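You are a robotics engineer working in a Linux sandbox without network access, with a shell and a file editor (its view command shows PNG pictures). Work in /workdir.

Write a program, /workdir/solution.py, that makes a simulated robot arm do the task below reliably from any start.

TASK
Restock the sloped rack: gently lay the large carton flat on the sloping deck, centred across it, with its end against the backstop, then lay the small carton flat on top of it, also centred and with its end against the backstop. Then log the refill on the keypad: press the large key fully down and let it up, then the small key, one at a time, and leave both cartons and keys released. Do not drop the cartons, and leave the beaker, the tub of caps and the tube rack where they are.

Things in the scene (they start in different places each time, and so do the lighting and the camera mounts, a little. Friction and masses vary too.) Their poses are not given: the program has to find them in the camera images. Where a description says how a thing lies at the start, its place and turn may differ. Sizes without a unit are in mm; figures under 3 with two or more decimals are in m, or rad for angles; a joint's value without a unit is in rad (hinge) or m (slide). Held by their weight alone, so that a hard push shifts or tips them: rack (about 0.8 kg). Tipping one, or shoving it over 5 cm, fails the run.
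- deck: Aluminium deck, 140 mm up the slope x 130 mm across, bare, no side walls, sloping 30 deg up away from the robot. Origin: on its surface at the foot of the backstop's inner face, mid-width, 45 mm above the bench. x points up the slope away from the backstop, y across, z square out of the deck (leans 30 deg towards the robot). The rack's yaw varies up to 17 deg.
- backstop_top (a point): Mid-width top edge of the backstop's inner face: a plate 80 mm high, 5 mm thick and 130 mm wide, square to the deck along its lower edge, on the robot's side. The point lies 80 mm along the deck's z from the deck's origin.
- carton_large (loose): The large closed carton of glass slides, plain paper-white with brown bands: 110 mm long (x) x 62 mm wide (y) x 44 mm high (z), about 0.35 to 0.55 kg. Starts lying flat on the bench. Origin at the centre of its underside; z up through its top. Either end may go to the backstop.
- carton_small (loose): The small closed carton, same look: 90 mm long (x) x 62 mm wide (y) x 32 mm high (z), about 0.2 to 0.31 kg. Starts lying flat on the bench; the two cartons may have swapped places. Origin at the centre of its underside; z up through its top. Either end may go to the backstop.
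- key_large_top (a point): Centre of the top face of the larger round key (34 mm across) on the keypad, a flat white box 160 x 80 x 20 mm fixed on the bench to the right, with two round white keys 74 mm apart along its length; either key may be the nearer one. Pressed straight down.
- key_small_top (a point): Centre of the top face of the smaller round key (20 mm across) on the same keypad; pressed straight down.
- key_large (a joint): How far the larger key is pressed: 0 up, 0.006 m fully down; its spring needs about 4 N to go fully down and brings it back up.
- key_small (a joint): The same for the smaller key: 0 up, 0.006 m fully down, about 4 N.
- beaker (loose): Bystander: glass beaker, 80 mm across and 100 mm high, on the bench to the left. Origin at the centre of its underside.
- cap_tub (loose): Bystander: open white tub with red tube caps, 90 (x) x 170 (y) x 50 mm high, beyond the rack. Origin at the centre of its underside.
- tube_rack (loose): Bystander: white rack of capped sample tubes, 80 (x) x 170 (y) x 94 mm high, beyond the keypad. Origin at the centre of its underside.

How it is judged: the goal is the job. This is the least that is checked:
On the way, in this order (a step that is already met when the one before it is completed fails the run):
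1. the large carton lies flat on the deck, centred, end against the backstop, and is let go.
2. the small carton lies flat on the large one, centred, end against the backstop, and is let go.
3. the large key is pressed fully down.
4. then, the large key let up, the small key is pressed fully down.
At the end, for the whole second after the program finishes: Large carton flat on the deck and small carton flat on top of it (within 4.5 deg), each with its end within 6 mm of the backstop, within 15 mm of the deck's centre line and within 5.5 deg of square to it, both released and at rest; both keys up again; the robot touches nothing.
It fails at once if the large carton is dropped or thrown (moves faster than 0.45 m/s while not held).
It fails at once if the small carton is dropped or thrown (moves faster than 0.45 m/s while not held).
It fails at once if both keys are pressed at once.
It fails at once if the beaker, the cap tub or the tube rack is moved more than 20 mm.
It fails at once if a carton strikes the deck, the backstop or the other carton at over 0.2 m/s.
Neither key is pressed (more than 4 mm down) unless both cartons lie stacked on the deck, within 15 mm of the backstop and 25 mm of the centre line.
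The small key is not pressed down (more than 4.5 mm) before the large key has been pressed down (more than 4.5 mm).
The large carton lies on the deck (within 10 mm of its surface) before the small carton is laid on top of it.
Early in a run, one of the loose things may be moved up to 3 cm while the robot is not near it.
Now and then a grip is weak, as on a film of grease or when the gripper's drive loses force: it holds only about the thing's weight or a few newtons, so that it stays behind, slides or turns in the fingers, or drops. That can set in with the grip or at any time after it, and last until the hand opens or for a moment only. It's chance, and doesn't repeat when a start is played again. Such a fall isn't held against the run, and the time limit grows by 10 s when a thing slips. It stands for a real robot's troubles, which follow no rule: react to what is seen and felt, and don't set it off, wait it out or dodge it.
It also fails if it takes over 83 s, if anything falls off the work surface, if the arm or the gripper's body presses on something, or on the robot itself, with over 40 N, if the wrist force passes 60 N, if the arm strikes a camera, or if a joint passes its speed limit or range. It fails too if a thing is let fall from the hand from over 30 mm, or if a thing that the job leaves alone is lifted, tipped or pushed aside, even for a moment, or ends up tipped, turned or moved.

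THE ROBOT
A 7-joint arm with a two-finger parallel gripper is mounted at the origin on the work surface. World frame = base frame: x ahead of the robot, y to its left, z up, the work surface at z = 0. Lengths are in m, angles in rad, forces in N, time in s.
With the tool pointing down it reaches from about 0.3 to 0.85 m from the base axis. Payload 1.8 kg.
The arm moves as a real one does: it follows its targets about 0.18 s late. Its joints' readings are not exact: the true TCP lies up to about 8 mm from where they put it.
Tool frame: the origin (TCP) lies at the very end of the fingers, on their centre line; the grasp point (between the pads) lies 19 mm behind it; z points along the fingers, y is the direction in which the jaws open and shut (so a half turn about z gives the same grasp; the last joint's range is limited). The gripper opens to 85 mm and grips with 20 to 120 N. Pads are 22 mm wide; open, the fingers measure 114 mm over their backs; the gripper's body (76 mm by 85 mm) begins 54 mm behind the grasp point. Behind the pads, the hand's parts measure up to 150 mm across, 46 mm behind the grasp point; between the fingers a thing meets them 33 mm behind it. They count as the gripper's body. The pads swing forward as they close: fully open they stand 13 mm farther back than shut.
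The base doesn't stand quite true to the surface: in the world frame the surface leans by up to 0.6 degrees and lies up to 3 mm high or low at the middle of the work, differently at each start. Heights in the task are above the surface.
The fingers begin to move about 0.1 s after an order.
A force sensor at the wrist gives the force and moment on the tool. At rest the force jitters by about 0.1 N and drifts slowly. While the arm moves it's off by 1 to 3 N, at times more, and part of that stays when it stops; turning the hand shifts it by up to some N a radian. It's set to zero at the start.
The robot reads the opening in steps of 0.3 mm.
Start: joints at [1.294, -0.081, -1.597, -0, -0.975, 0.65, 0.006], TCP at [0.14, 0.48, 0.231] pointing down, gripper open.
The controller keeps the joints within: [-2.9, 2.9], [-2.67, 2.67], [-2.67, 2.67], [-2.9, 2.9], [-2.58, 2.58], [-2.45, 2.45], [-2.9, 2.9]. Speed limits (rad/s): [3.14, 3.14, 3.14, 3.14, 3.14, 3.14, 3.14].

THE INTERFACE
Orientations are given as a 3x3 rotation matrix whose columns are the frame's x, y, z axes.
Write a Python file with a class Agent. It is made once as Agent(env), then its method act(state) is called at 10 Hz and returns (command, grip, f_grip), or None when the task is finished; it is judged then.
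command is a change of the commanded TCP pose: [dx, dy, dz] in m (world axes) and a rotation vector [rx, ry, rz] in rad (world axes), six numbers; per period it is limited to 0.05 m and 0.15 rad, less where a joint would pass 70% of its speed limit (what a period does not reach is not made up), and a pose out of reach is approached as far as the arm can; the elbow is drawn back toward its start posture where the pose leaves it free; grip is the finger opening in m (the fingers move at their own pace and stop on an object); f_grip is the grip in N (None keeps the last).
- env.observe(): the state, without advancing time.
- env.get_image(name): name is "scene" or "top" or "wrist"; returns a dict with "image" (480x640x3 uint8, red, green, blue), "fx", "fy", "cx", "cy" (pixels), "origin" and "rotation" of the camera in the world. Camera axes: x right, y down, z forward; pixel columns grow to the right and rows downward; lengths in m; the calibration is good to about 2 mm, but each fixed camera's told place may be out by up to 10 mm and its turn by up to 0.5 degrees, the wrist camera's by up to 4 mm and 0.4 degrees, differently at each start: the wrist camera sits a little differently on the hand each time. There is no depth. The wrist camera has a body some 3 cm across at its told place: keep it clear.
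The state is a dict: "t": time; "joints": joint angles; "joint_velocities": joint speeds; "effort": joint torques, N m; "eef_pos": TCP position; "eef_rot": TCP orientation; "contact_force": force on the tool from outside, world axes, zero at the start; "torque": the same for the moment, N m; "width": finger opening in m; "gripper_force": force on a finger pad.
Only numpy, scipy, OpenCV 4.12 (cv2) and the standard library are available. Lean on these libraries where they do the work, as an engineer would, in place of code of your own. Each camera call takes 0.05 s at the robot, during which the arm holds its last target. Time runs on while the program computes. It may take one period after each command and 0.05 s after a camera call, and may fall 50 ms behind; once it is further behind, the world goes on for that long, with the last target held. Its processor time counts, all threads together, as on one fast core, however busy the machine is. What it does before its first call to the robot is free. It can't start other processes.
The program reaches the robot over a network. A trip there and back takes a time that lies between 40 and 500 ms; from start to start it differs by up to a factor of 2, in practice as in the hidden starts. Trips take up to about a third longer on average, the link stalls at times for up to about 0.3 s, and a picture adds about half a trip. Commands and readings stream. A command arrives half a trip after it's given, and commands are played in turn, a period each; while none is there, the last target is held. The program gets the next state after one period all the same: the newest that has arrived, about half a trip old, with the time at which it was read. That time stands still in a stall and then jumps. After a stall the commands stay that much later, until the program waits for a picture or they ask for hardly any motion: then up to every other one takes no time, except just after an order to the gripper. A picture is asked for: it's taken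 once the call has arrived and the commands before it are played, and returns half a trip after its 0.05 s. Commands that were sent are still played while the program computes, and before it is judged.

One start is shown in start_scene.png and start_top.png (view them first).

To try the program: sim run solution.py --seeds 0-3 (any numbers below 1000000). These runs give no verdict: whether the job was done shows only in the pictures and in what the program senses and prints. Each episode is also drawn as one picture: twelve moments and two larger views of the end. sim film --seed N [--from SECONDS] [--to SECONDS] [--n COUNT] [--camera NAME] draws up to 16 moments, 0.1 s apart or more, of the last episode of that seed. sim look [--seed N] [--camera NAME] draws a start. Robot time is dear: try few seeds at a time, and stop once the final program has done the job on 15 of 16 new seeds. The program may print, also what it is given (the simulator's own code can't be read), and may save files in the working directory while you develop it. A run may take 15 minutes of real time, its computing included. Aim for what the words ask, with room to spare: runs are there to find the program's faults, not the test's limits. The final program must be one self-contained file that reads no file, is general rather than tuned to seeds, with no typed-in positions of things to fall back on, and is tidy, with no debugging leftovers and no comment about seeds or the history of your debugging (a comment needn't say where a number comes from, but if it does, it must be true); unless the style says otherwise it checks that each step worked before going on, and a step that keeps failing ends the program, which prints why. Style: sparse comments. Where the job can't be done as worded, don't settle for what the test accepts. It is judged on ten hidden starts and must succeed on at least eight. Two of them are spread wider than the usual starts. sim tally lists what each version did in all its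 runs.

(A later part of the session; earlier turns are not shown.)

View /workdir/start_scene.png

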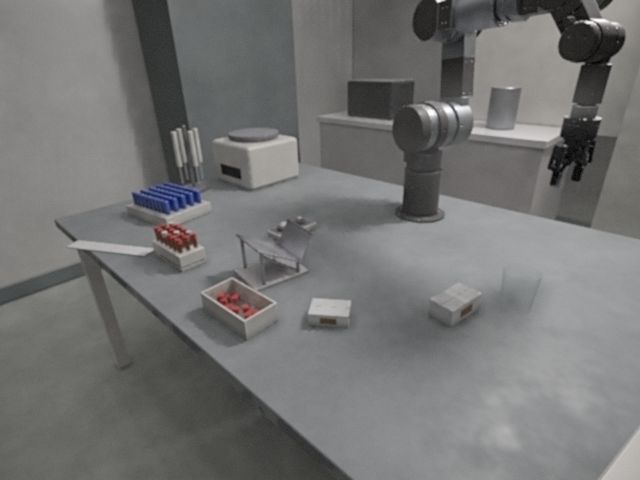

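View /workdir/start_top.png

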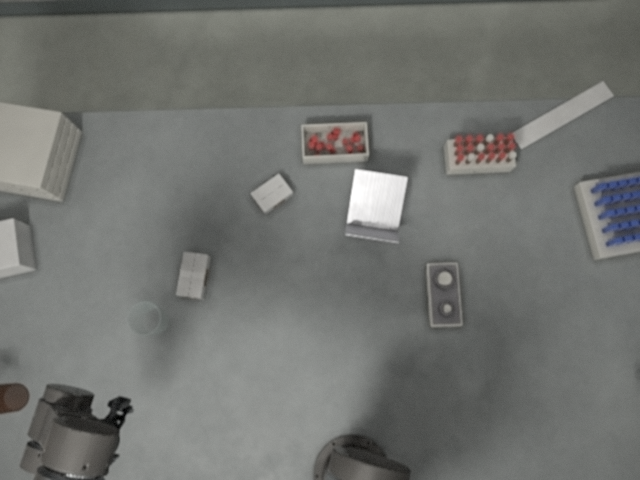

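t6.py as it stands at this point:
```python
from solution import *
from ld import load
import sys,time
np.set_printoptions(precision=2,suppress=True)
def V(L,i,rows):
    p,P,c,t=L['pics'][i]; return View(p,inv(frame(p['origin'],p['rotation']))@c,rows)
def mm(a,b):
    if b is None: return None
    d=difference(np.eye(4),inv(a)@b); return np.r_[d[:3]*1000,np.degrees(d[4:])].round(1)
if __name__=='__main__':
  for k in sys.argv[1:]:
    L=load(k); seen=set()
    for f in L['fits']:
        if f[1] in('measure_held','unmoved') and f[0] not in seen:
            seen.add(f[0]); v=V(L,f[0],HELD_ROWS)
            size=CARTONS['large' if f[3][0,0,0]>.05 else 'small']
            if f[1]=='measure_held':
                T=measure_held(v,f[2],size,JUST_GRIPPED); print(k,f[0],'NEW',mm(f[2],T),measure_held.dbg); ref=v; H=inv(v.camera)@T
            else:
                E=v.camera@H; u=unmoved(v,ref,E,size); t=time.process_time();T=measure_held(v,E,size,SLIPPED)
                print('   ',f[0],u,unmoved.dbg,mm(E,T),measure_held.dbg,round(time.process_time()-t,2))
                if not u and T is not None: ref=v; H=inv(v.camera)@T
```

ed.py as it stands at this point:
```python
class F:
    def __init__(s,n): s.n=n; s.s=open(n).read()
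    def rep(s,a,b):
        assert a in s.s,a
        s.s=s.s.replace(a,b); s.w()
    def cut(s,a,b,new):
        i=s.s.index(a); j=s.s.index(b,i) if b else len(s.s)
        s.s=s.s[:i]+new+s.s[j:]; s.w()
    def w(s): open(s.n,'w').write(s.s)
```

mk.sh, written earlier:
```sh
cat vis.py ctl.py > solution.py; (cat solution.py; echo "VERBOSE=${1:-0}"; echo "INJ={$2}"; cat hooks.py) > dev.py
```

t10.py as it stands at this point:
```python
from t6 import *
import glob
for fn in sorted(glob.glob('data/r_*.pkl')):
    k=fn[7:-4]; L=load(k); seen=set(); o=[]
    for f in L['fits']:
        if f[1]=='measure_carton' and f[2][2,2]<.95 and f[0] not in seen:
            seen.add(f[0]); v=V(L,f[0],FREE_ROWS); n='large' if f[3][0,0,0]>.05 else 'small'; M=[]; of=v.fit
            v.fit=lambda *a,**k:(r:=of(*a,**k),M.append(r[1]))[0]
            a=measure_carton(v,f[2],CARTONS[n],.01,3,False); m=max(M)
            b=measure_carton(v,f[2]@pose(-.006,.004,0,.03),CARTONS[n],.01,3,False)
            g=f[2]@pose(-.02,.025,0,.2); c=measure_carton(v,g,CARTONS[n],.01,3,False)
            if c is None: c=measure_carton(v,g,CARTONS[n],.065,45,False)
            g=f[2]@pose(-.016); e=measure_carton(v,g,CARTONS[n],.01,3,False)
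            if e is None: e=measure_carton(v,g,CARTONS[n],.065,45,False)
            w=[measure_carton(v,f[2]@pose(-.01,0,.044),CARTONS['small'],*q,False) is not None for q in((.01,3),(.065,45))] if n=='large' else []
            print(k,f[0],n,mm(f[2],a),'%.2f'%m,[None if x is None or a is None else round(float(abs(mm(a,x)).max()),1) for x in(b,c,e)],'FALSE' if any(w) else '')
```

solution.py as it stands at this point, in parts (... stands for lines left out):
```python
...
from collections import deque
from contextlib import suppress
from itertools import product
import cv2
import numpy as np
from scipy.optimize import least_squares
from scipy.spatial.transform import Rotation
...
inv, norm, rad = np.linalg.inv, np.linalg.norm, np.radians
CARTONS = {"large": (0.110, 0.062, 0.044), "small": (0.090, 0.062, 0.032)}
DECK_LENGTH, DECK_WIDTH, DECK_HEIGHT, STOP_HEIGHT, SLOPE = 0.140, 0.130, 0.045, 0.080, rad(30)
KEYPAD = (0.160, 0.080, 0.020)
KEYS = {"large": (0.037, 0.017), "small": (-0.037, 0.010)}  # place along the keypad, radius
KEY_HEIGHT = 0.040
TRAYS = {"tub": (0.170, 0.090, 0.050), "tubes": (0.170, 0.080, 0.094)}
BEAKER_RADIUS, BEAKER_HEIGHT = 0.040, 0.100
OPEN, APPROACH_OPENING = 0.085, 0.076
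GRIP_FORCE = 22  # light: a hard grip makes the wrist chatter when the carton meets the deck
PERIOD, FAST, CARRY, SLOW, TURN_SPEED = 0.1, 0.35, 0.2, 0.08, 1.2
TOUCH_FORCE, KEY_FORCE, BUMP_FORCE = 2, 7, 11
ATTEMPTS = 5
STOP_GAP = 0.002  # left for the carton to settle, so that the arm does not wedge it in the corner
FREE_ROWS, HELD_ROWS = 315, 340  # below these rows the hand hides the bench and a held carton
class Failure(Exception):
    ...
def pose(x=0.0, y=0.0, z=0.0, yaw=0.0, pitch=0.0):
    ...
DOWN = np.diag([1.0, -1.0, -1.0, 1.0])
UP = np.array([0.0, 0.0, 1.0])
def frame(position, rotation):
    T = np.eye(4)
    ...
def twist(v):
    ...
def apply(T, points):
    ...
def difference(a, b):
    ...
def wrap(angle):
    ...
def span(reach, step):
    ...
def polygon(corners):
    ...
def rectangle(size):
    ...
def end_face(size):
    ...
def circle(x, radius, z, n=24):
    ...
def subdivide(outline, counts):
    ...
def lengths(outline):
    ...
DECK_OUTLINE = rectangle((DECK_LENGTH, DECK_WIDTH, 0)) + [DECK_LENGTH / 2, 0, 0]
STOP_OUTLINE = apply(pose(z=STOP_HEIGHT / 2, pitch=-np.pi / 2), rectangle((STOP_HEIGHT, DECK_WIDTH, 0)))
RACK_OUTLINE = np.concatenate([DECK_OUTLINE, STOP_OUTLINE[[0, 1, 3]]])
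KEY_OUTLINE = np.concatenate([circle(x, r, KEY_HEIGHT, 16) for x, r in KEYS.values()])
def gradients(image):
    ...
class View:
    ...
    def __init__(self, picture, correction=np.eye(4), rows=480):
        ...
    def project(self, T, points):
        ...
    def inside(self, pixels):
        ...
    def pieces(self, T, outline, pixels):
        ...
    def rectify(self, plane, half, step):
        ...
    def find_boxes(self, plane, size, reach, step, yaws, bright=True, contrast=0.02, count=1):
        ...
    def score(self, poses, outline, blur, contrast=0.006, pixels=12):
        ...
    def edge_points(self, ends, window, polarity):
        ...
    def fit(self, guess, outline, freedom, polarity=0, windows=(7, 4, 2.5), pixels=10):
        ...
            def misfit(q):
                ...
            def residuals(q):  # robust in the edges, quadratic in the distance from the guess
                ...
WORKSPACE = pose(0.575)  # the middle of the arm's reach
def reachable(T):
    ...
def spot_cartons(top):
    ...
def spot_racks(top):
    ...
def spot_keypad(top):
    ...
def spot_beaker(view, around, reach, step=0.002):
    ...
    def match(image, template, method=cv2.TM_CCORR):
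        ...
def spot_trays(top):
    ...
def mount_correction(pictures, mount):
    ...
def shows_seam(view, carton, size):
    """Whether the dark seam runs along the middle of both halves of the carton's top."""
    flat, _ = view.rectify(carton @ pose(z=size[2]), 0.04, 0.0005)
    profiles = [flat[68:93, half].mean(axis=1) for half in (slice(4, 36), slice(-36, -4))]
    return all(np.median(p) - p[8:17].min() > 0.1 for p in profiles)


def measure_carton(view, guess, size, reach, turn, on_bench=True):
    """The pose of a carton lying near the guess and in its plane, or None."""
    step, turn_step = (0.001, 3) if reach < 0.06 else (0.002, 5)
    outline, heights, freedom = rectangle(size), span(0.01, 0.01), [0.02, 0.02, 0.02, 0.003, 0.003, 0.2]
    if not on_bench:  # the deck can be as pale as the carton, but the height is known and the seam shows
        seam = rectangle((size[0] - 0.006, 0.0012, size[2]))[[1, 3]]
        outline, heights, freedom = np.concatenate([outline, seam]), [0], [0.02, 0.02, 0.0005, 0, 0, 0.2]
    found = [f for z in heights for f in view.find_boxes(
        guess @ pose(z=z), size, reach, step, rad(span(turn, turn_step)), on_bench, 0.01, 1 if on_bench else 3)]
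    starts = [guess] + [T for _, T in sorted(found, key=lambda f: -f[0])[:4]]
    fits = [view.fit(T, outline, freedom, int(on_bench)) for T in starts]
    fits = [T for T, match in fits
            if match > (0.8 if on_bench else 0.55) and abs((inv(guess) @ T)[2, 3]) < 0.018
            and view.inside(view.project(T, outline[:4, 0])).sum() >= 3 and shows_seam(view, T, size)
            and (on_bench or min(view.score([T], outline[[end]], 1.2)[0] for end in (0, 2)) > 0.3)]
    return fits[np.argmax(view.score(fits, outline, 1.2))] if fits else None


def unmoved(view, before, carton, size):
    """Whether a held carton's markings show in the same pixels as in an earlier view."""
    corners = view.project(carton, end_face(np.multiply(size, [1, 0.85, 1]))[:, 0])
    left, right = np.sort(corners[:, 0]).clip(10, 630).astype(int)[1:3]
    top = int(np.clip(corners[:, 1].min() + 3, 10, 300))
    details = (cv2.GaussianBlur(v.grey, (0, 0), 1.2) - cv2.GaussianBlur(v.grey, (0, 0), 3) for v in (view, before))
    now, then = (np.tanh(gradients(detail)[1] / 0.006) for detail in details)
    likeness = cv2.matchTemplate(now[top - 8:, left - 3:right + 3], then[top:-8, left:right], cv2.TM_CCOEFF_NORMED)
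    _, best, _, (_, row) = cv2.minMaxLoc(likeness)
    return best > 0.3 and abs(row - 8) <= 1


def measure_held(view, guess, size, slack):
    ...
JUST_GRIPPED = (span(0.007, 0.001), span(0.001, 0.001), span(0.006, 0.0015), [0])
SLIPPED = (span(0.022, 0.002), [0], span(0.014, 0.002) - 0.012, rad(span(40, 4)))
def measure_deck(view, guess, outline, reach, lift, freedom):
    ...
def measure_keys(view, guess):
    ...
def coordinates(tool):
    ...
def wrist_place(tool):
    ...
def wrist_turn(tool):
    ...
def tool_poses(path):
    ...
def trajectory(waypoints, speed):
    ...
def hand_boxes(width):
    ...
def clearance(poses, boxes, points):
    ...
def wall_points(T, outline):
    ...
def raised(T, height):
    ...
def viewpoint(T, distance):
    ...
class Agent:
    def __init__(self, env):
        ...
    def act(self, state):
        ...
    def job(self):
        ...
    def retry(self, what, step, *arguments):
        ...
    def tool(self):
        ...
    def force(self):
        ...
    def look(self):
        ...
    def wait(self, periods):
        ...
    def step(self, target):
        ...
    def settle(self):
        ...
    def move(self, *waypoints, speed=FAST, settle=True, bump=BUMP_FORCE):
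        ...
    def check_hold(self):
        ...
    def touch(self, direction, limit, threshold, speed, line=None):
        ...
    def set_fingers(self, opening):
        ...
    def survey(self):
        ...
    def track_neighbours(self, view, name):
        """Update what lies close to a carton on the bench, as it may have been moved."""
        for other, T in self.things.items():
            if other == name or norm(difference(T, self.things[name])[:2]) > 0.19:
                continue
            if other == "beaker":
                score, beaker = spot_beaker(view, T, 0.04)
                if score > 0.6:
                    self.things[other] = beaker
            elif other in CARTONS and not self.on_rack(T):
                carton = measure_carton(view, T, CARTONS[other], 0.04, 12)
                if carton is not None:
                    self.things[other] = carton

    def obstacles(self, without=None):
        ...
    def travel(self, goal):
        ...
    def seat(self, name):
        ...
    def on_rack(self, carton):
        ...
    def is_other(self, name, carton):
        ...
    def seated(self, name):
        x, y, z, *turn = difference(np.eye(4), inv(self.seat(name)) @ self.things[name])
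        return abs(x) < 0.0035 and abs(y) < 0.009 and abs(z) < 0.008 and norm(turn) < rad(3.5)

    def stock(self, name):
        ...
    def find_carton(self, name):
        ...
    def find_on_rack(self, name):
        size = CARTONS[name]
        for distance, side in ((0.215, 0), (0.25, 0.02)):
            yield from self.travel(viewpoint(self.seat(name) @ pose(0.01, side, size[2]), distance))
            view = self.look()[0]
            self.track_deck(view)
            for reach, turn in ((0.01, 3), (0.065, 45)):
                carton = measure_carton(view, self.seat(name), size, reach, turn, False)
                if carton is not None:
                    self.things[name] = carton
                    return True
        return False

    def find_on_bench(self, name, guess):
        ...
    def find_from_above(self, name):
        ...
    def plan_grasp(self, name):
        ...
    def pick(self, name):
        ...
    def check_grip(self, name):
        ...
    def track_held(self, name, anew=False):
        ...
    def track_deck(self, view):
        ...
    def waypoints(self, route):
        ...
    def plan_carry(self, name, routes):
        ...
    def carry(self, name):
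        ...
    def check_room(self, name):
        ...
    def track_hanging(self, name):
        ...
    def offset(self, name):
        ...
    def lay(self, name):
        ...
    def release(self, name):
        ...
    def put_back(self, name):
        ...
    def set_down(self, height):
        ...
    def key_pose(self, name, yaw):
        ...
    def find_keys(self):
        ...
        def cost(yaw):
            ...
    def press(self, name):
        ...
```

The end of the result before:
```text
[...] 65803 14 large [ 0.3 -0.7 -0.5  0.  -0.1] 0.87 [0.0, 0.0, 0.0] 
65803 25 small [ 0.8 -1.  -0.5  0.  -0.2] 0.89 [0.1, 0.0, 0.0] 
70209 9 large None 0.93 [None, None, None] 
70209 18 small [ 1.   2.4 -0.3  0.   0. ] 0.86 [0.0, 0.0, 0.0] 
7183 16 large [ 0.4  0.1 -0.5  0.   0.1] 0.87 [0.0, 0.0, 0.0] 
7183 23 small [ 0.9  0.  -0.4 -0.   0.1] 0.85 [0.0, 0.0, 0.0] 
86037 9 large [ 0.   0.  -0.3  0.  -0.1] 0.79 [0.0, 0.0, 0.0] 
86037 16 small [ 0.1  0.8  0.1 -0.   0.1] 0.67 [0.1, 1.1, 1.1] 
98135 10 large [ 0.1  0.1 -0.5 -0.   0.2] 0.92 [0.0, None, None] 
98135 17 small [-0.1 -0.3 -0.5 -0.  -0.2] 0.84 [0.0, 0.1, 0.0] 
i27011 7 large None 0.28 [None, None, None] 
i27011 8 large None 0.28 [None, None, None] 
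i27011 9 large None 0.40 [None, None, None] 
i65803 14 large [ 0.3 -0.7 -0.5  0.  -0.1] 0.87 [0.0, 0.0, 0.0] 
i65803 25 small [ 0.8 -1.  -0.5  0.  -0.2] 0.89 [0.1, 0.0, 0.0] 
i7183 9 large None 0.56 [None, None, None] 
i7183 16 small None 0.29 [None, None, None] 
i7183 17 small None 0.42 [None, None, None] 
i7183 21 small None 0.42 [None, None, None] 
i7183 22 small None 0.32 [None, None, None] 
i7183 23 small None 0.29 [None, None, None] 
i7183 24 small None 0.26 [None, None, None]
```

```bash
cd /workdir; python3 - <<'E'
from t6 import *
import glob
out=[]
for k,i in(('17630',9),('70209',9),('98135',10),('86037',16),('62420',16),('2856',9),('7183',23),('65663',15)):
    L=load(k); F=[f for f in L['fits'] if f[0]==i and f[1]=='measure_carton']; f=F[0]; v=V(L,i,FREE_ROWS)
    h=f[3][0,0,0]; flat,_=v.rectify(f[2]@pose(-h,z=f[3][0,0,2]),.012,.0005)
    d=np.median(flat[12:37],axis=0)-flat[18:31].min(axis=0); print(k,(d[14:38]*100).round().astype(int))
    out.append(cv2.resize(L['pics'][i][0]['image'][50:310,230:410,::-1],None,fx=2.5,fy=2.5))
cv2.imwrite('m.png',np.hstack(out[:4]))
E
```

View /workdir/m.png

```text
17630 [ 3  2  2  3  3  2  3  2  3  2  4  3  1  1 11 36 40 35 30 36 35 35 34 30]
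70209 [ 1  2  2  1  1  2  1  1  1  2  1  1  3  1 11 26 31 30 31 32 32 31 30 30]
98135 [ 3  3  3  4  3  4  6  3  3  3  4  3  2  2 32 44 46 45 54 56 56 56 56 56]
86037 [ 2  3  4  2  1  1  0  0  1  2  3  3  2  1  7 63 66 61 56 53 55 57 59 60]
62420 [ 1  1  1  1  2  1  3  2  2  3  4  3  4  4  5 13 32 41 45 45 44 46 46 43]
2856 [  4   3   3   5   6   5   4   3   9   9   4   0   3  47 105 119 114 109
 107 120 117 111 113 113]
7183 [ 3  2  3  2  3  2  2  1  3  4  6 11 12  1  1 17 42 42 42 40 37 38 40 42]
65663 [ 2  2  4  2  2  2  1  3  2  1  4  3  2 10 48 69 75 73 70 72 72 73 69 70]
```

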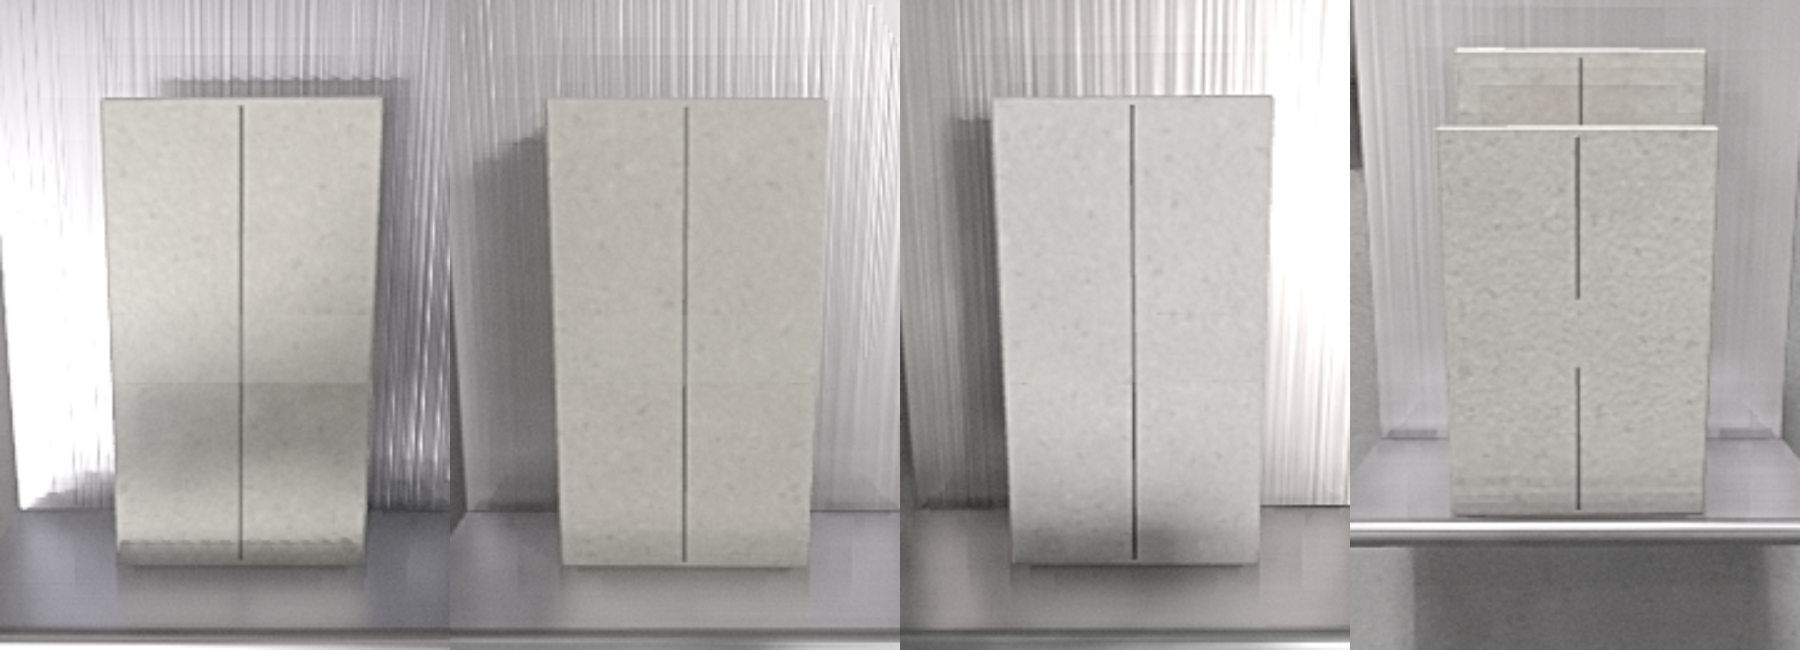

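```bash
cd /workdir; python3 - <<'E'
from ed import F
c=F('ctl.py')
c.cut("def measure_carton","def unmoved",'''def centre_on_seam(view, carton, size):
    """The carton shifted lengthwise onto the ends of its seam, or None if they do not show."""
    shifts = []
    for end in (1, -1):
        flat, _ = view.rectify(carton @ pose(end * (size[0] / 2 - 0.002), 0, size[2]), 0.008, 0.0005)
        darkness = np.median(flat, axis=0) - flat[12:21].min(axis=0)
        drop = end * np.correlate(darkness, [1, 1, 1, 1, 0, -1, -1, -1, -1]) / 4
        if drop.max() < 0.1:
            return None
        shifts.append(span(0.006, 0.0005)[drop.argmax()])
    return carton @ pose(np.mean(shifts)) if np.ptp(shifts) < 0.003 else None


def measure_on_bench(view, guess, size, reach, turn):
    """The pose of a carton lying on the bench within reach and turn (degrees) of the guess, or None."""
    step, turn_step = (0.001, 3) if reach < 0.06 else (0.002, 5)
    outline = rectangle(size)
    found = [f for z in span(0.01, 0.01) for f in view.find_boxes(
        guess @ pose(z=z), size, reach, step, rad(span(turn, turn_step)), contrast=0.01)[:2]]
    starts = [guess] + [T for _, T in sorted(found, key=lambda f: -f[0])[:3]]
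    fits = [view.fit(T, outline, [0.02, 0.02, 0.02, 0.003, 0.003, 0.2], 1) for T in starts]
    fits = [(T, match) for T, match in fits
            if match > 0.8 and abs((inv(guess) @ T)[2, 3]) < 0.018
            and view.inside(view.project(T, outline[:, 0])).sum() >= 3 and shows_seam(view, T, size)]
    return max(fits, key=lambda f: f[1])[0] if fits else None


def measure_on_rack(view, seat, size):
    """The pose of a carton in its seat's plane, or None. The deck can be as pale as it, so the seam decides."""
    outline = np.concatenate([rectangle(size), rectangle((size[0] - 0.004, 0.0012, size[2]))[[1, 3]]])
    for reach, step, yaws in ((0.01, 0.001, span(3, 3)), (0.065, 0.002, span(45, 5))):
        found = view.find_boxes(seat, size, reach, step, rad(yaws), False, 0.01, 3)
        fits = [view.fit(T, outline, [0.02, 0.02, 0.0005, 0, 0, 0.2]) for T in [seat] + [T for _, T in found[:4]]]
        cartons = [centre_on_seam(view, T, size) for T, match in fits if match > 0.45 and shows_seam(view, T, size)]
        cartons = [T for T in cartons if T is not None]
        if cartons:
            return cartons[np.argmax(view.score(cartons, outline, 1.2))]
    return None


''')
c.rep('''            for reach, turn in ((0.01, 3), (0.065, 45)):
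                carton = measure_carton(view, self.seat(name), size, reach, turn, False)
                if carton is not None:
                    self.things[name] = carton
                    return True
''','''            carton = measure_on_rack(view, self.seat(name), size)
            if carton is not None:
                self.things[name] = carton
                return True
''')
c.rep("measure_carton(","measure_on_bench(")
c.rep("x, y, z, *turn =","x, y, _, *turn ="); c.rep(" and abs(z) < 0.008","")
E
cat > t10.py <<'E'
from t6 import *
import glob
for fn in sorted(glob.glob('data/r_*.pkl')):
    k=fn[7:-4]; L=load(k); seen=set(); o=[]
    for f in L['fits']:
        if f[1]=='measure_carton' and f[2][2,2]<.95 and f[0] not in seen:
            seen.add(f[0]); v=V(L,f[0],FREE_ROWS); n='large' if f[3][0,0,0]>.05 else 'small'
            a=measure_on_rack(v,f[2],CARTONS[n])
            X=[measure_on_rack(v,f[2]@p,CARTONS[n]) for p in(pose(-.006,.004,0,.03),pose(-.02,.025,0,.2),pose(-.016),pose(z=.003),pose(z=-.004))]
            w=n=='large' and measure_on_rack(v,f[2]@pose(-.01,0,.044),CARTONS['small']) is not None
            print(k,f[0],n,mm(f[2],a),[None if x is None or a is None else round(float(abs(mm(a,x))[[0,1,4]].max()),1) for x in X],'FALSE' if w else '')
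E
sh mk.sh; python3 t10.py; awk 'length>120{print FILENAME": "FNR}' solution.py
```

```text
17630 9 large [ 0.4 -0.3 -0.3  0.   0.1] [0.0, 0.0, 1.1, 0.4, 0.6] 
17630 16 small [ 0.9 -0.4 -0.3 -0.   0.1] [0.2, 0.0, 0.2, 0.5, 0.8] 
27011 9 large [ 0.4 -0.5 -0.6  0.  -0.2] [0.0, 0.0, 0.2, 0.4, 0.4] 
27011 16 small [ 0.9 -0.3 -0.5 -0.  -0.1] [0.0, 0.1, 0.0, 0.4, 0.7] 
2856 9 large [ 0.1  0.  -0.2  0.   0. ] [0.0, 0.1, 0.4, 0.3, 0.5] 
2856 16 small [ 0.8 -0.5 -0.3  0.   0.2] [0.0, 0.0, 0.9, 0.2, 0.4] 
40758 10 large [ 0.3 -0.2 -0.5  0.  -0.1] [0.0, 0.0, 0.1, 0.4, 0.5] 
40758 18 small [ 0.4  0.2 -0.5  0.   0. ] [0.0, 0.0, 0.2, 0.6, 0.5] 
44398 10 large [ 0.1 -0.9 -0.5  0.   0. ] [0.0, 0.0, 0.0, 0.5, 0.6] 
44398 17 small [ 0.4 -0.8 -0.4 -0.  -0.1] [0.4, 0.0, 0.3, 0.5, 0.3] 
51057 10 large [ 0.4 -0.4 -0.5 -0.   0.3] [0.0, 0.0, 0.0, 0.7, 0.2] 
51057 17 small [ 1.4 -0.3 -0.5  0.  -0.1] [0.0, 0.0, 0.0, 0.5, 0.5] 
62420 9 large [ 0.2 -1.3  0.1 -0.  -0.2] [0.0, 0.0, 1.4, 0.4, 0.7] 
62420 16 small [ 0.8 -1.2  0.1 -0.  -0.1] [0.0, 0.1, 0.1, 0.5, 0.4] 
65663 7 large [ 0.  10.8 -0.1 -0.  -0.2] [0.0, 0.0, 0.0, 0.3, 0.5] 
65663 10 large [-0.2 11.  -0.3  0.   0.1] [0.0, 0.0, 0.0, 0.6, 0.6] 
65663 15 large [ 0.2  0.1 -0.3 -0.   0. ] [0.0, 0.0, 0.0, 0.2, 0.6] 
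65663 25 small [ 0.2  0.2 -0.3  0.   0.2] [0.4, 0.0, 0.2, 0.7, 0.2] 
65803 14 large [ 0.3 -0.7 -0.5  0.  -0.1] [0.0, 0.0, 0.1, 0.4, 0.4] 
65803 25 small [ 0.8 -1.  -0.4  0.  -0.2] [0.1, 0.1, 0.0, 0.3, 0.5] 
70209 9 large [ 0.4  0.6 -0.3 -0.  -0.1] [0.2, 1.2, None, 0.6, 0.5] 
70209 18 small [ 0.8  2.4 -0.3 -0.   0. ] [0.1, 0.0, 0.0, 0.5, 0.6] 
7183 16 large [ 0.2  0.1 -0.5 -0.   0.1] [0.0, 0.0, 1.5, 0.5, 0.6] 
7183 23 small [ 0.5 -0.   0.1  0.   0.1] [0.2, 0.1, 0.0, 0.4, 0.7] 
86037 9 large [-0.5  0.  -0.3  0.  -0.1] [0.1, 0.0, 0.4, 0.3, 0.6] 
86037 16 small [0.3 0.8 0.1 0.  0.1] [0.0, 0.3, 0.1, 0.5, 0.6] 
98135 10 large [-0.1  0.1 -0.5 -0.   0.2] [0.1, 24.5, None, 0.5, 0.5] 
98135 17 small [-0.1 -0.4 -0.5 -0.  -0.2] [0.0, 0.1, 0.0, 0.5, 0.5] 
i27011 7 large None [None, None, None, None, None] 
i27011 8 large None [None, None, None, None, None] 
i27011 9 large None [None, None, None, None, None] 
i65803 14 large [ 0.3 -0.7 -0.5  0.  -0.1] [0.0, 0.0, 0.1, 0.4, 0.4] 
i65803 25 small [ 0.8 -1.  -0.4  0.  -0.2] [0.1, 0.1, 0.0, 0.3, 0.5] 
i7183 9 large None [None, None, None, None, None] 
i7183 16 small None [None, None, None, None, None] 
i7183 17 small None [None, None, None, None, None] 
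i7183 21 small None [None, None, None, None, None] 
i7183 22 small None [None, None, None, None, None] 
i7183 23 small None [None, None, None, None, None] 
i7183 24 small None [None, None, None, None, None]
```

```bash
cd /workdir; sed -i 's/if drop.max() < 0.1:/if drop.max() < 0.14:/; s/for _, T in found\[:4\]\]/for _, T in found[:7]]/' ctl.py; sh mk.sh; python3 t10.py | grep -v "^i[27]" | grep -E "None|FALSE|, [2-9][0-9.]*[,\]]"; sim run solution.py --seeds 300-307
```

```text
seed 300: ran (50.04 s, 1.32 s of it while the program computed)
  peaks (forces smoothed over 0.04 s; joint_speed as a share of its limit): {'wrist_N': 20.1, 'joint_speed': 0.32}
  printed:
    The large carton is seen 0.1 mm from the backstop, 0.3 mm off centre.
    The small carton is seen 0.2 mm from the backstop, 0.3 mm off centre.
    Restocked and logged.
seed 301: ran (50.68 s, 1.04 s of it while the program computed)
  peaks (forces smoothed over 0.04 s; joint_speed as a share of its limit): {'wrist_N': 14.37, 'joint_speed': 0.53}
  printed:
    The large carton is seen 0.6 mm from the backstop, 0.5 mm off centre.
    The small carton is seen 1.2 mm from the backstop, 0.7 mm off centre.
    Restocked and logged.
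seed 302: ran (49.04 s, 0.99 s of it while the program computed)
  peaks (forces smoothed over 0.04 s; joint_speed as a share of its limit): {'wrist_N': 14.14, 'joint_speed': 0.49}
  printed:
    The large carton is seen -0.1 mm from the backstop, 0.1 mm off centre.
    The small carton is seen 1.4 mm from the backstop, 0.9 mm off centre.
    Restocked and logged.
seed 303: ran (49.16 s, 1.12 s of it while the program computed)
  peaks (forces smoothed over 0.04 s; joint_speed as a share of its limit): {'wrist_N': 12.13, 'joint_speed': 0.56}
  printed:
    The large carton is seen 0.1 mm from the backstop, 0.3 mm off centre.
    The small carton is seen 2.0 mm from the backstop, 0.7 mm off centre.
    Restocked and logged.
seed 304: ran (46.98 s, 1.12 s of it while the program computed)
  peaks (forces smoothed over 0.04 s; joint_speed as a share of its limit): {'wrist_N': 14.12, 'joint_speed': 0.53}
  printed:
    The large carton is seen -0.0 mm from the backstop, 0.2 mm off centre.
    The small carton is seen 0.2 mm from the backstop, 1.2 mm off centre.
    Restocked and logged.
seed 305: ran (50.75 s, 1.23 s of it while the program computed)
  peaks (forces smoothed over 0.04 s; joint_speed as a share of its limit): {'wrist_N': 16.02, 'joint_speed': 0.45}
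  printed:
    The large carton is seen 0.8 mm from the backstop, 0.8 mm off centre.
    The small carton is seen 1.0 mm from the backstop, 0.0 mm off centre.
    Restocked and logged.
seed 306: ran (49.33 s, 0.96 s of it while the program computed)
  peaks (forces smoothed over 0.04 s; joint_speed as a share of its limit): {'wrist_N': 14.14, 'joint_speed': 0.53}
  printed:
    The large carton is seen 0.1 mm from the backstop, 0.4 mm off centre.
    The small carton is seen 0.8 mm from the backstop, 0.6 mm off centre.
    Restocked and logged.
seed 307: ran (49.52 s, 0.98 s of it while the program computed)
  peaks (forces smoothed over 0.04 s; joint_speed as a share of its limit): {'wrist_N': 15.17, 'joint_speed': 0.53}
  printed:
    The large carton is seen 0.6 mm from the backstop, 0.4 mm off centre.
    The small carton is seen 0.7 mm from the backstop, 0.3 mm off centre.
    Restocked and logged.
seed 300 drawn, picture: /workdir/pics/film_55_300.png
seed 301 drawn, picture: /workdir/pics/film_55_301.png
seed 302 drawn, picture: /workdir/pics/film_55_302.png
seed 303 drawn, picture: /workdir/pics/film_55_303.png
seed 304 drawn, picture: /workdir/pics/film_55_304.png
seed 305 drawn, picture: /workdir/pics/film_55_305.png
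seed 306 drawn, picture: /workdir/pics/film_55_306.png
seed 307 drawn, picture: /workdir/pics/film_55_307.png
8 run
```

```bash
cd /workdir; sim run solution.py --seeds 308-315 | grep -v drawn; python3 - <<'E'
import cv2,glob,numpy as np
out=[]
for s in range(300,316):
    im=cv2.imread(glob.glob(f'pics/film_*_{s}.png')[0])
    a=np.vstack([cv2.resize(im[y+70:y+180,x+60:x+280],(320,160)) for x,y in((0,0),(900,450))])
    out.append(np.hstack([a,cv2.resize(im[760:1040,660:1100],(440,320))[:,:]]))
    cv2.putText(out[-1],str(s),(330,20),0,.7,(0,255,255),2)
out+=[out[0]*0]*2
cv2.imwrite('m.png',np.vstack([np.hstack(out[i:i+3]) for i in range(0,18,3)]))
E
sim tally
```

View /workdir/m.png

```text
seed 308: ran (52.85 s, 0.9 s of it while the program computed)
  peaks (forces smoothed over 0.04 s; joint_speed as a share of its limit): {'wrist_N': 14.05, 'joint_speed': 0.44}
  printed:
    The large carton is seen 0.1 mm from the backstop, 0.2 mm off centre.
    The small carton is seen -0.2 mm from the backstop, 0.1 mm off centre.
    Restocked and logged.
seed 309: ran (51.18 s, 1.02 s of it while the program computed)
  peaks (forces smoothed over 0.04 s; joint_speed as a share of its limit): {'wrist_N': 18.84, 'joint_speed': 0.47}
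  printed:
    The large carton is seen 0.1 mm from the backstop, 0.7 mm off centre.
    The small carton is seen 1.7 mm from the backstop, 0.2 mm off centre.
    Restocked and logged.
seed 310: ran (47.77 s, 0.93 s of it while the program computed)
  peaks (forces smoothed over 0.04 s; joint_speed as a share of its limit): {'wrist_N': 12.43, 'joint_speed': 0.46}
  printed:
    The large carton is seen 0.2 mm from the backstop, 1.1 mm off centre.
    The small carton is seen 0.5 mm from the backstop, 0.8 mm off centre.
    Restocked and logged.
seed 311: ran (46.18 s, 0.99 s of it while the program computed)
  peaks (forces smoothed over 0.04 s; joint_speed as a share of its limit): {'wrist_N': 17.37, 'joint_speed': 0.43}
  printed:
    The large carton is seen -0.2 mm from the backstop, 0.1 mm off centre.
    The small carton is seen 1.4 mm from the backstop, 0.2 mm off centre.
    Restocked and logged.
seed 312: ran (47.8 s, 0.92 s of it while the program computed)
  peaks (forces smoothed over 0.04 s; joint_speed as a share of its limit): {'wrist_N': 15.02, 'joint_speed': 0.46}
  printed:
    The large carton is seen 0.2 mm from the backstop, 1.8 mm off centre.
    The small carton is seen 1.8 mm from the backstop, 1.5 mm off centre.
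    Restocked and logged.
seed 313: ran (50.93 s, 0.94 s of it while the program computed)
  peaks (forces smoothed over 0.04 s; joint_speed as a share of its limit): {'wrist_N': 18.85, 'joint_speed': 0.48}
  printed:
    The large carton is seen -0.1 mm from the backstop, 0.1 mm off centre.
    The small carton is seen -0.1 mm from the backstop, 0.6 mm off centre.
    Restocked and logged.
seed 314: ran (47.46 s, 0.92 s of it while the program computed)
  peaks (forces smoothed over 0.04 s; joint_speed as a share of its limit): {'wrist_N': 13.79, 'joint_speed': 0.44}
  printed:
    The large carton is seen 0.4 mm from the backstop, 0.9 mm off centre.
    The small carton is seen 0.9 mm from the backstop, 0.0 mm off centre.
    Restocked and logged.
seed 315: ran (50.28 s, 1.11 s of it while the program computed)
  peaks (forces smoothed over 0.04 s; joint_speed as a share of its limit): {'wrist_N': 13.87, 'joint_speed': 0.48}
  printed:
    The large carton is seen 0.3 mm from the backstop, 0.7 mm off centre.
    The small carton is seen 0.8 mm from the backstop, 0.2 mm off centre.
    Restocked and logged.
8 run
versions 1-5: 8 runs
version 6, dev.py: 2 runs, on seeds 1,11; peak wrist force 16 N, highest fall 0 mm, largest shift of a thing to be left alone 0 mm
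version 7, dev.py: 4 runs, on seeds 5,7,9,11; peak wrist force 23 N, highest fall 0 mm, largest shift of a thing to be left alone 0 mm
version 8, dev.py: 3 runs, on seeds 5,7,9; peak wrist force 23 N, highest fall 85 mm, largest shift of a thing to be left alone 13 mm
version 9, dev.py: 6 runs, on seeds 100-105; peak wrist force 17 N, highest fall 0 mm, largest shift of a thing to be left alone 0 mm
version 10, dev2.py: 2 runs, on seeds 1,103; peak wrist force 11 N, highest fall 0 mm, largest shift of a thing to be left alone 0 mm
version 11, dev2.py: 2 runs, on seeds 1,103; peak wrist force 12 N, highest fall 0 mm, largest shift of a thing to be left alone 0 mm
version 12, dev.py: 5 runs, on seeds 9,11,14,16,29; peak wrist force 15 N, highest fall 0 mm, largest shift of a thing to be left alone 0 mm
version 13, dev.py: 3 runs, on seeds 7,104-105; peak wrist force 42 N, highest fall 14 mm, largest shift of a thing to be left alone 0 mm
version 14, dev.py: 3 runs, on seeds 7,104-105; peak wrist force 17 N, highest fall 60 mm, largest shift of a thing to be left alone 0 mm
version 15, solution.py: 8 runs, on seeds 200-207; peak wrist force 16 N, highest fall 0 mm, largest shift of a thing to be left alone 0 mm
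version 16, dev.py: 1 runs, on seeds 205; peak wrist force 16 N, highest fall 0 mm, largest shift of a thing to be left alone 0 mm
version 17, solution.py as it stands: 16 runs, on seeds 300-315; peak wrist force 20 N, highest fall 0 mm, largest shift of a thing to be left alone 0 mm
```

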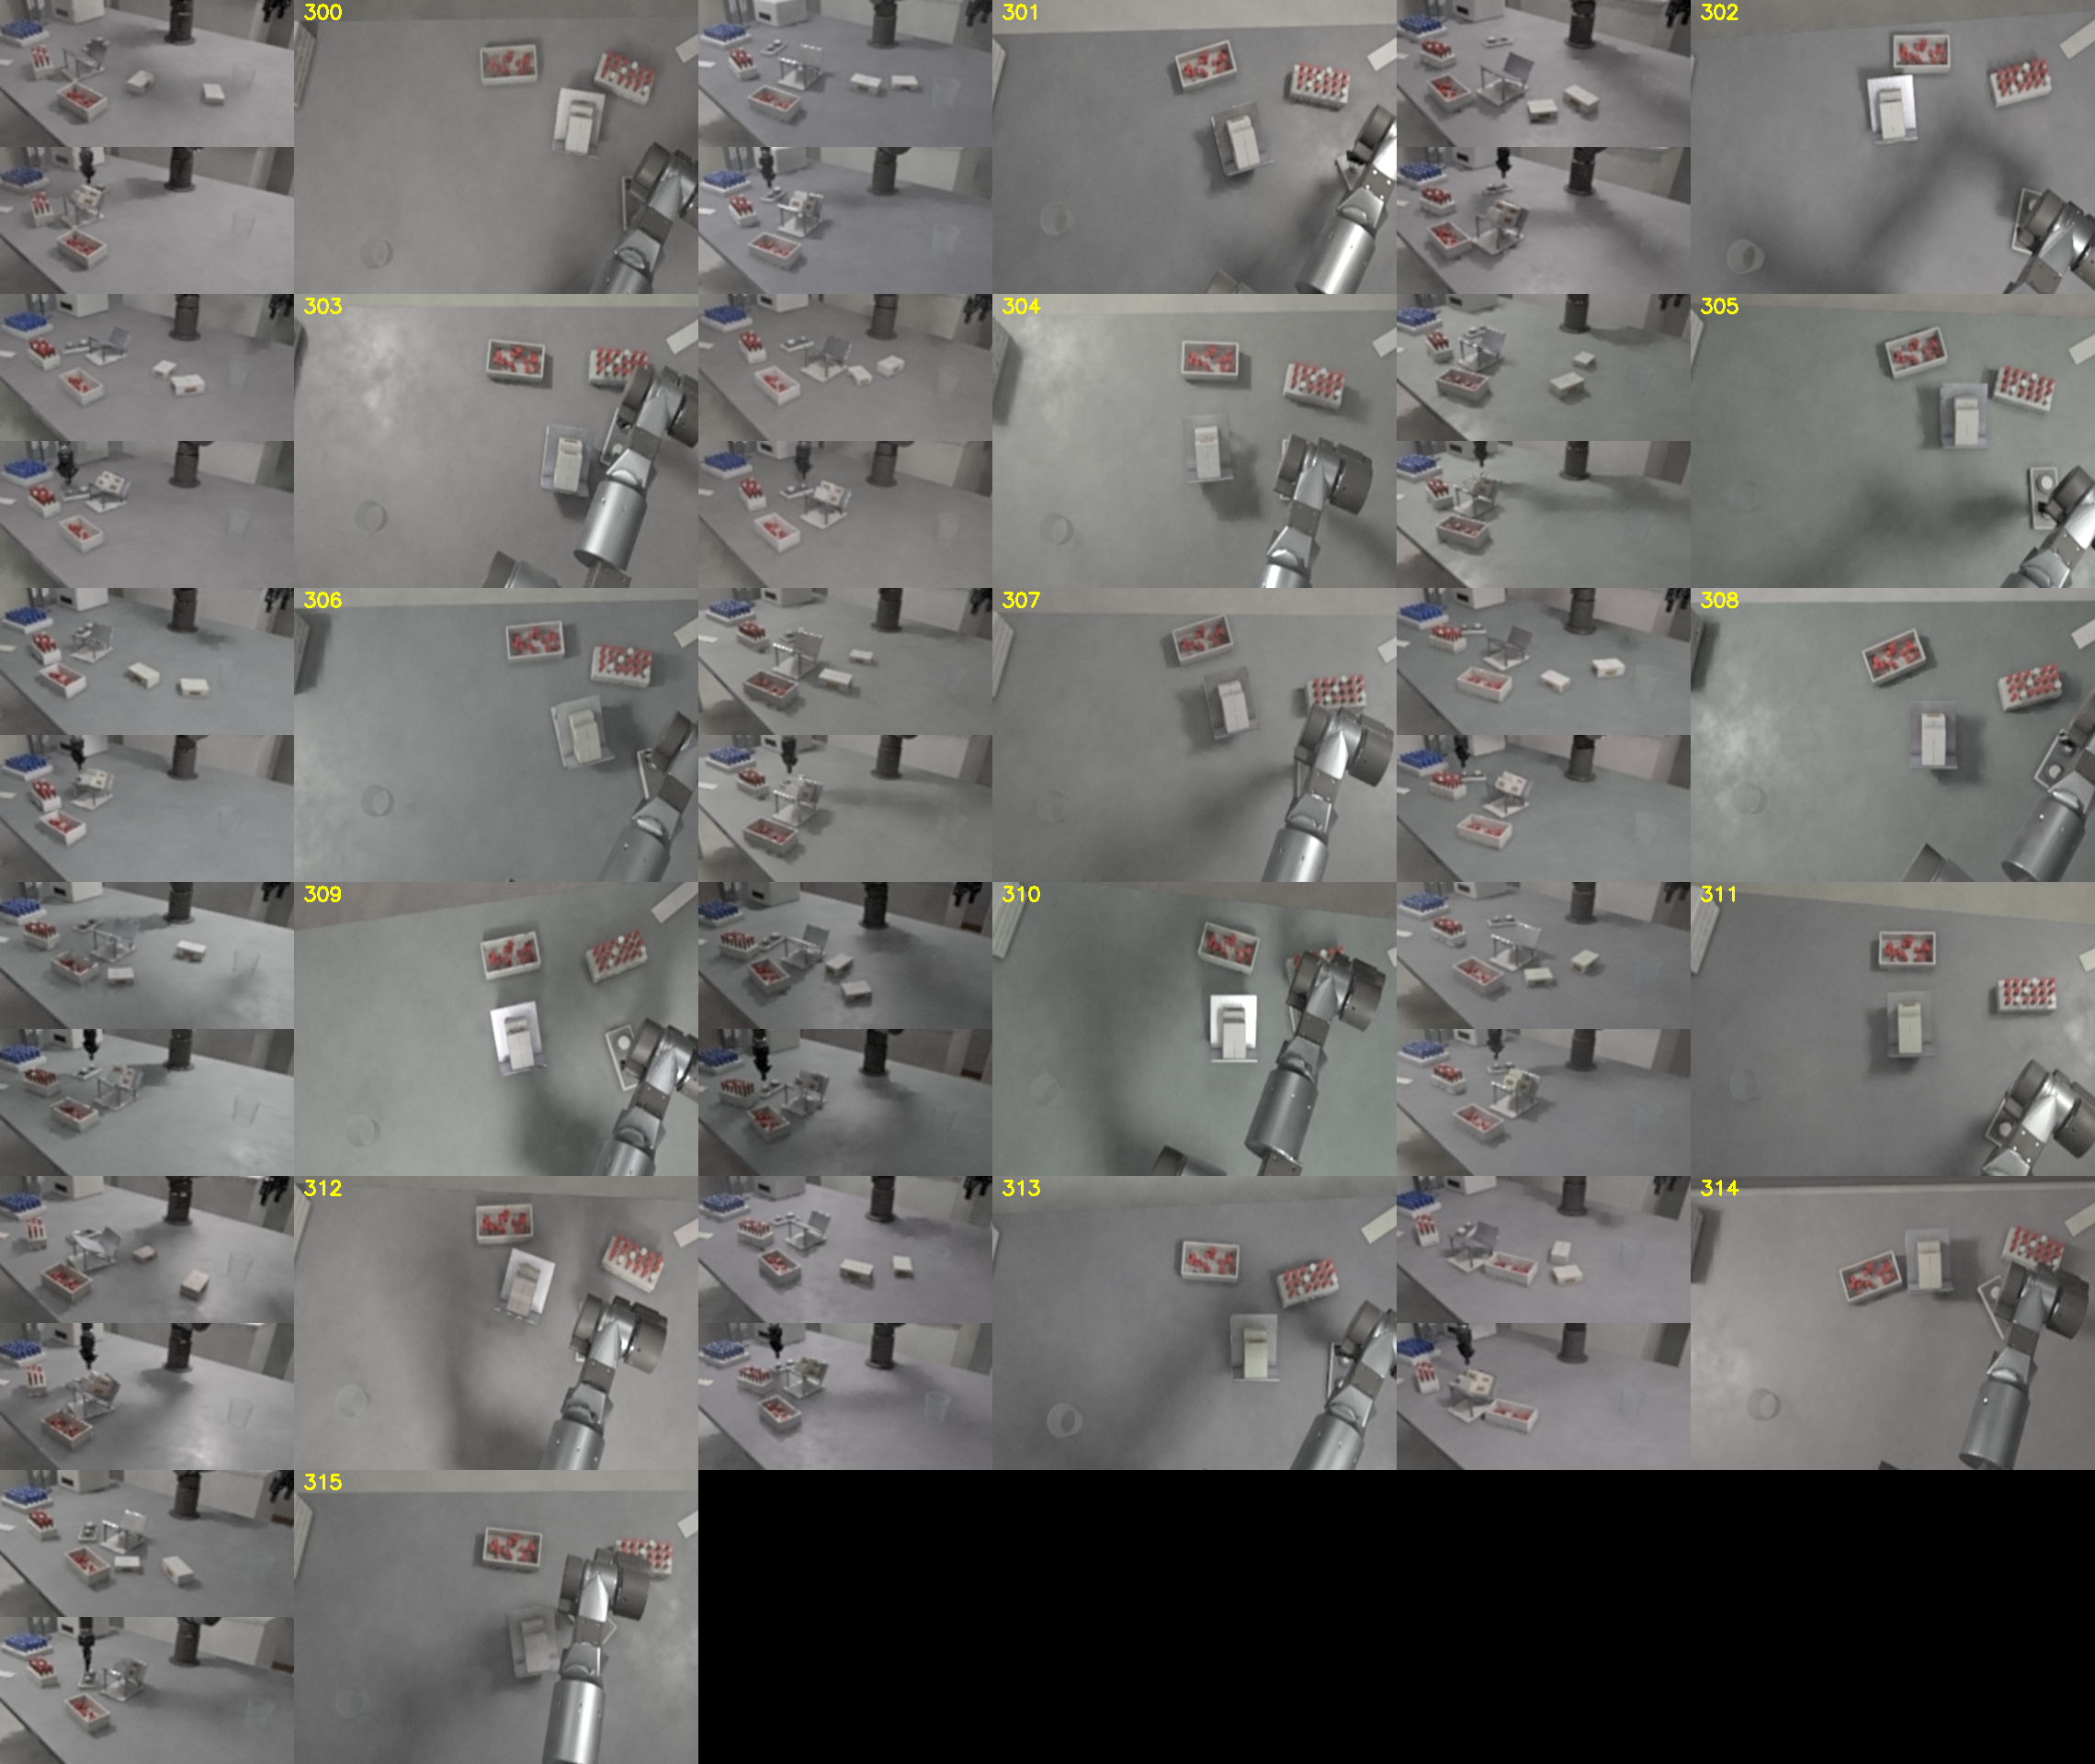

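```bash
cd /workdir && sim tally | tail -60; wc -l solution.py; python3 -m py_compile solution.py && echo ok; grep -n -i -E "seed|debug|open\(|imwrite" solution.py
```

```text
versions 1-5: 8 runs
version 6, dev.py: 2 runs, on seeds 1,11; peak wrist force 16 N, highest fall 0 mm, largest shift of a thing to be left alone 0 mm
version 7, dev.py: 4 runs, on seeds 5,7,9,11; peak wrist force 23 N, highest fall 0 mm, largest shift of a thing to be left alone 0 mm
version 8, dev.py: 3 runs, on seeds 5,7,9; peak wrist force 23 N, highest fall 85 mm, largest shift of a thing to be left alone 13 mm
version 9, dev.py: 6 runs, on seeds 100-105; peak wrist force 17 N, highest fall 0 mm, largest shift of a thing to be left alone 0 mm
version 10, dev2.py: 2 runs, on seeds 1,103; peak wrist force 11 N, highest fall 0 mm, largest shift of a thing to be left alone 0 mm
version 11, dev2.py: 2 runs, on seeds 1,103; peak wrist force 12 N, highest fall 0 mm, largest shift of a thing to be left alone 0 mm
version 12, dev.py: 5 runs, on seeds 9,11,14,16,29; peak wrist force 15 N, highest fall 0 mm, largest shift of a thing to be left alone 0 mm
version 13, dev.py: 3 runs, on seeds 7,104-105; peak wrist force 42 N, highest fall 14 mm, largest shift of a thing to be left alone 0 mm
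version 14, dev.py: 3 runs, on seeds 7,104-105; peak wrist force 17 N, highest fall 60 mm, largest shift of a thing to be left alone 0 mm
version 15, solution.py: 8 runs, on seeds 200-207; peak wrist force 16 N, highest fall 0 mm, largest shift of a thing to be left alone 0 mm
version 16, dev.py: 1 runs, on seeds 205; peak wrist force 16 N, highest fall 0 mm, largest shift of a thing to be left alone 0 mm
version 17, solution.py as it stands: 16 runs, on seeds 300-315; peak wrist force 20 N, highest fall 0 mm, largest shift of a thing to be left alone 0 mm
925 solution.py
ok
```

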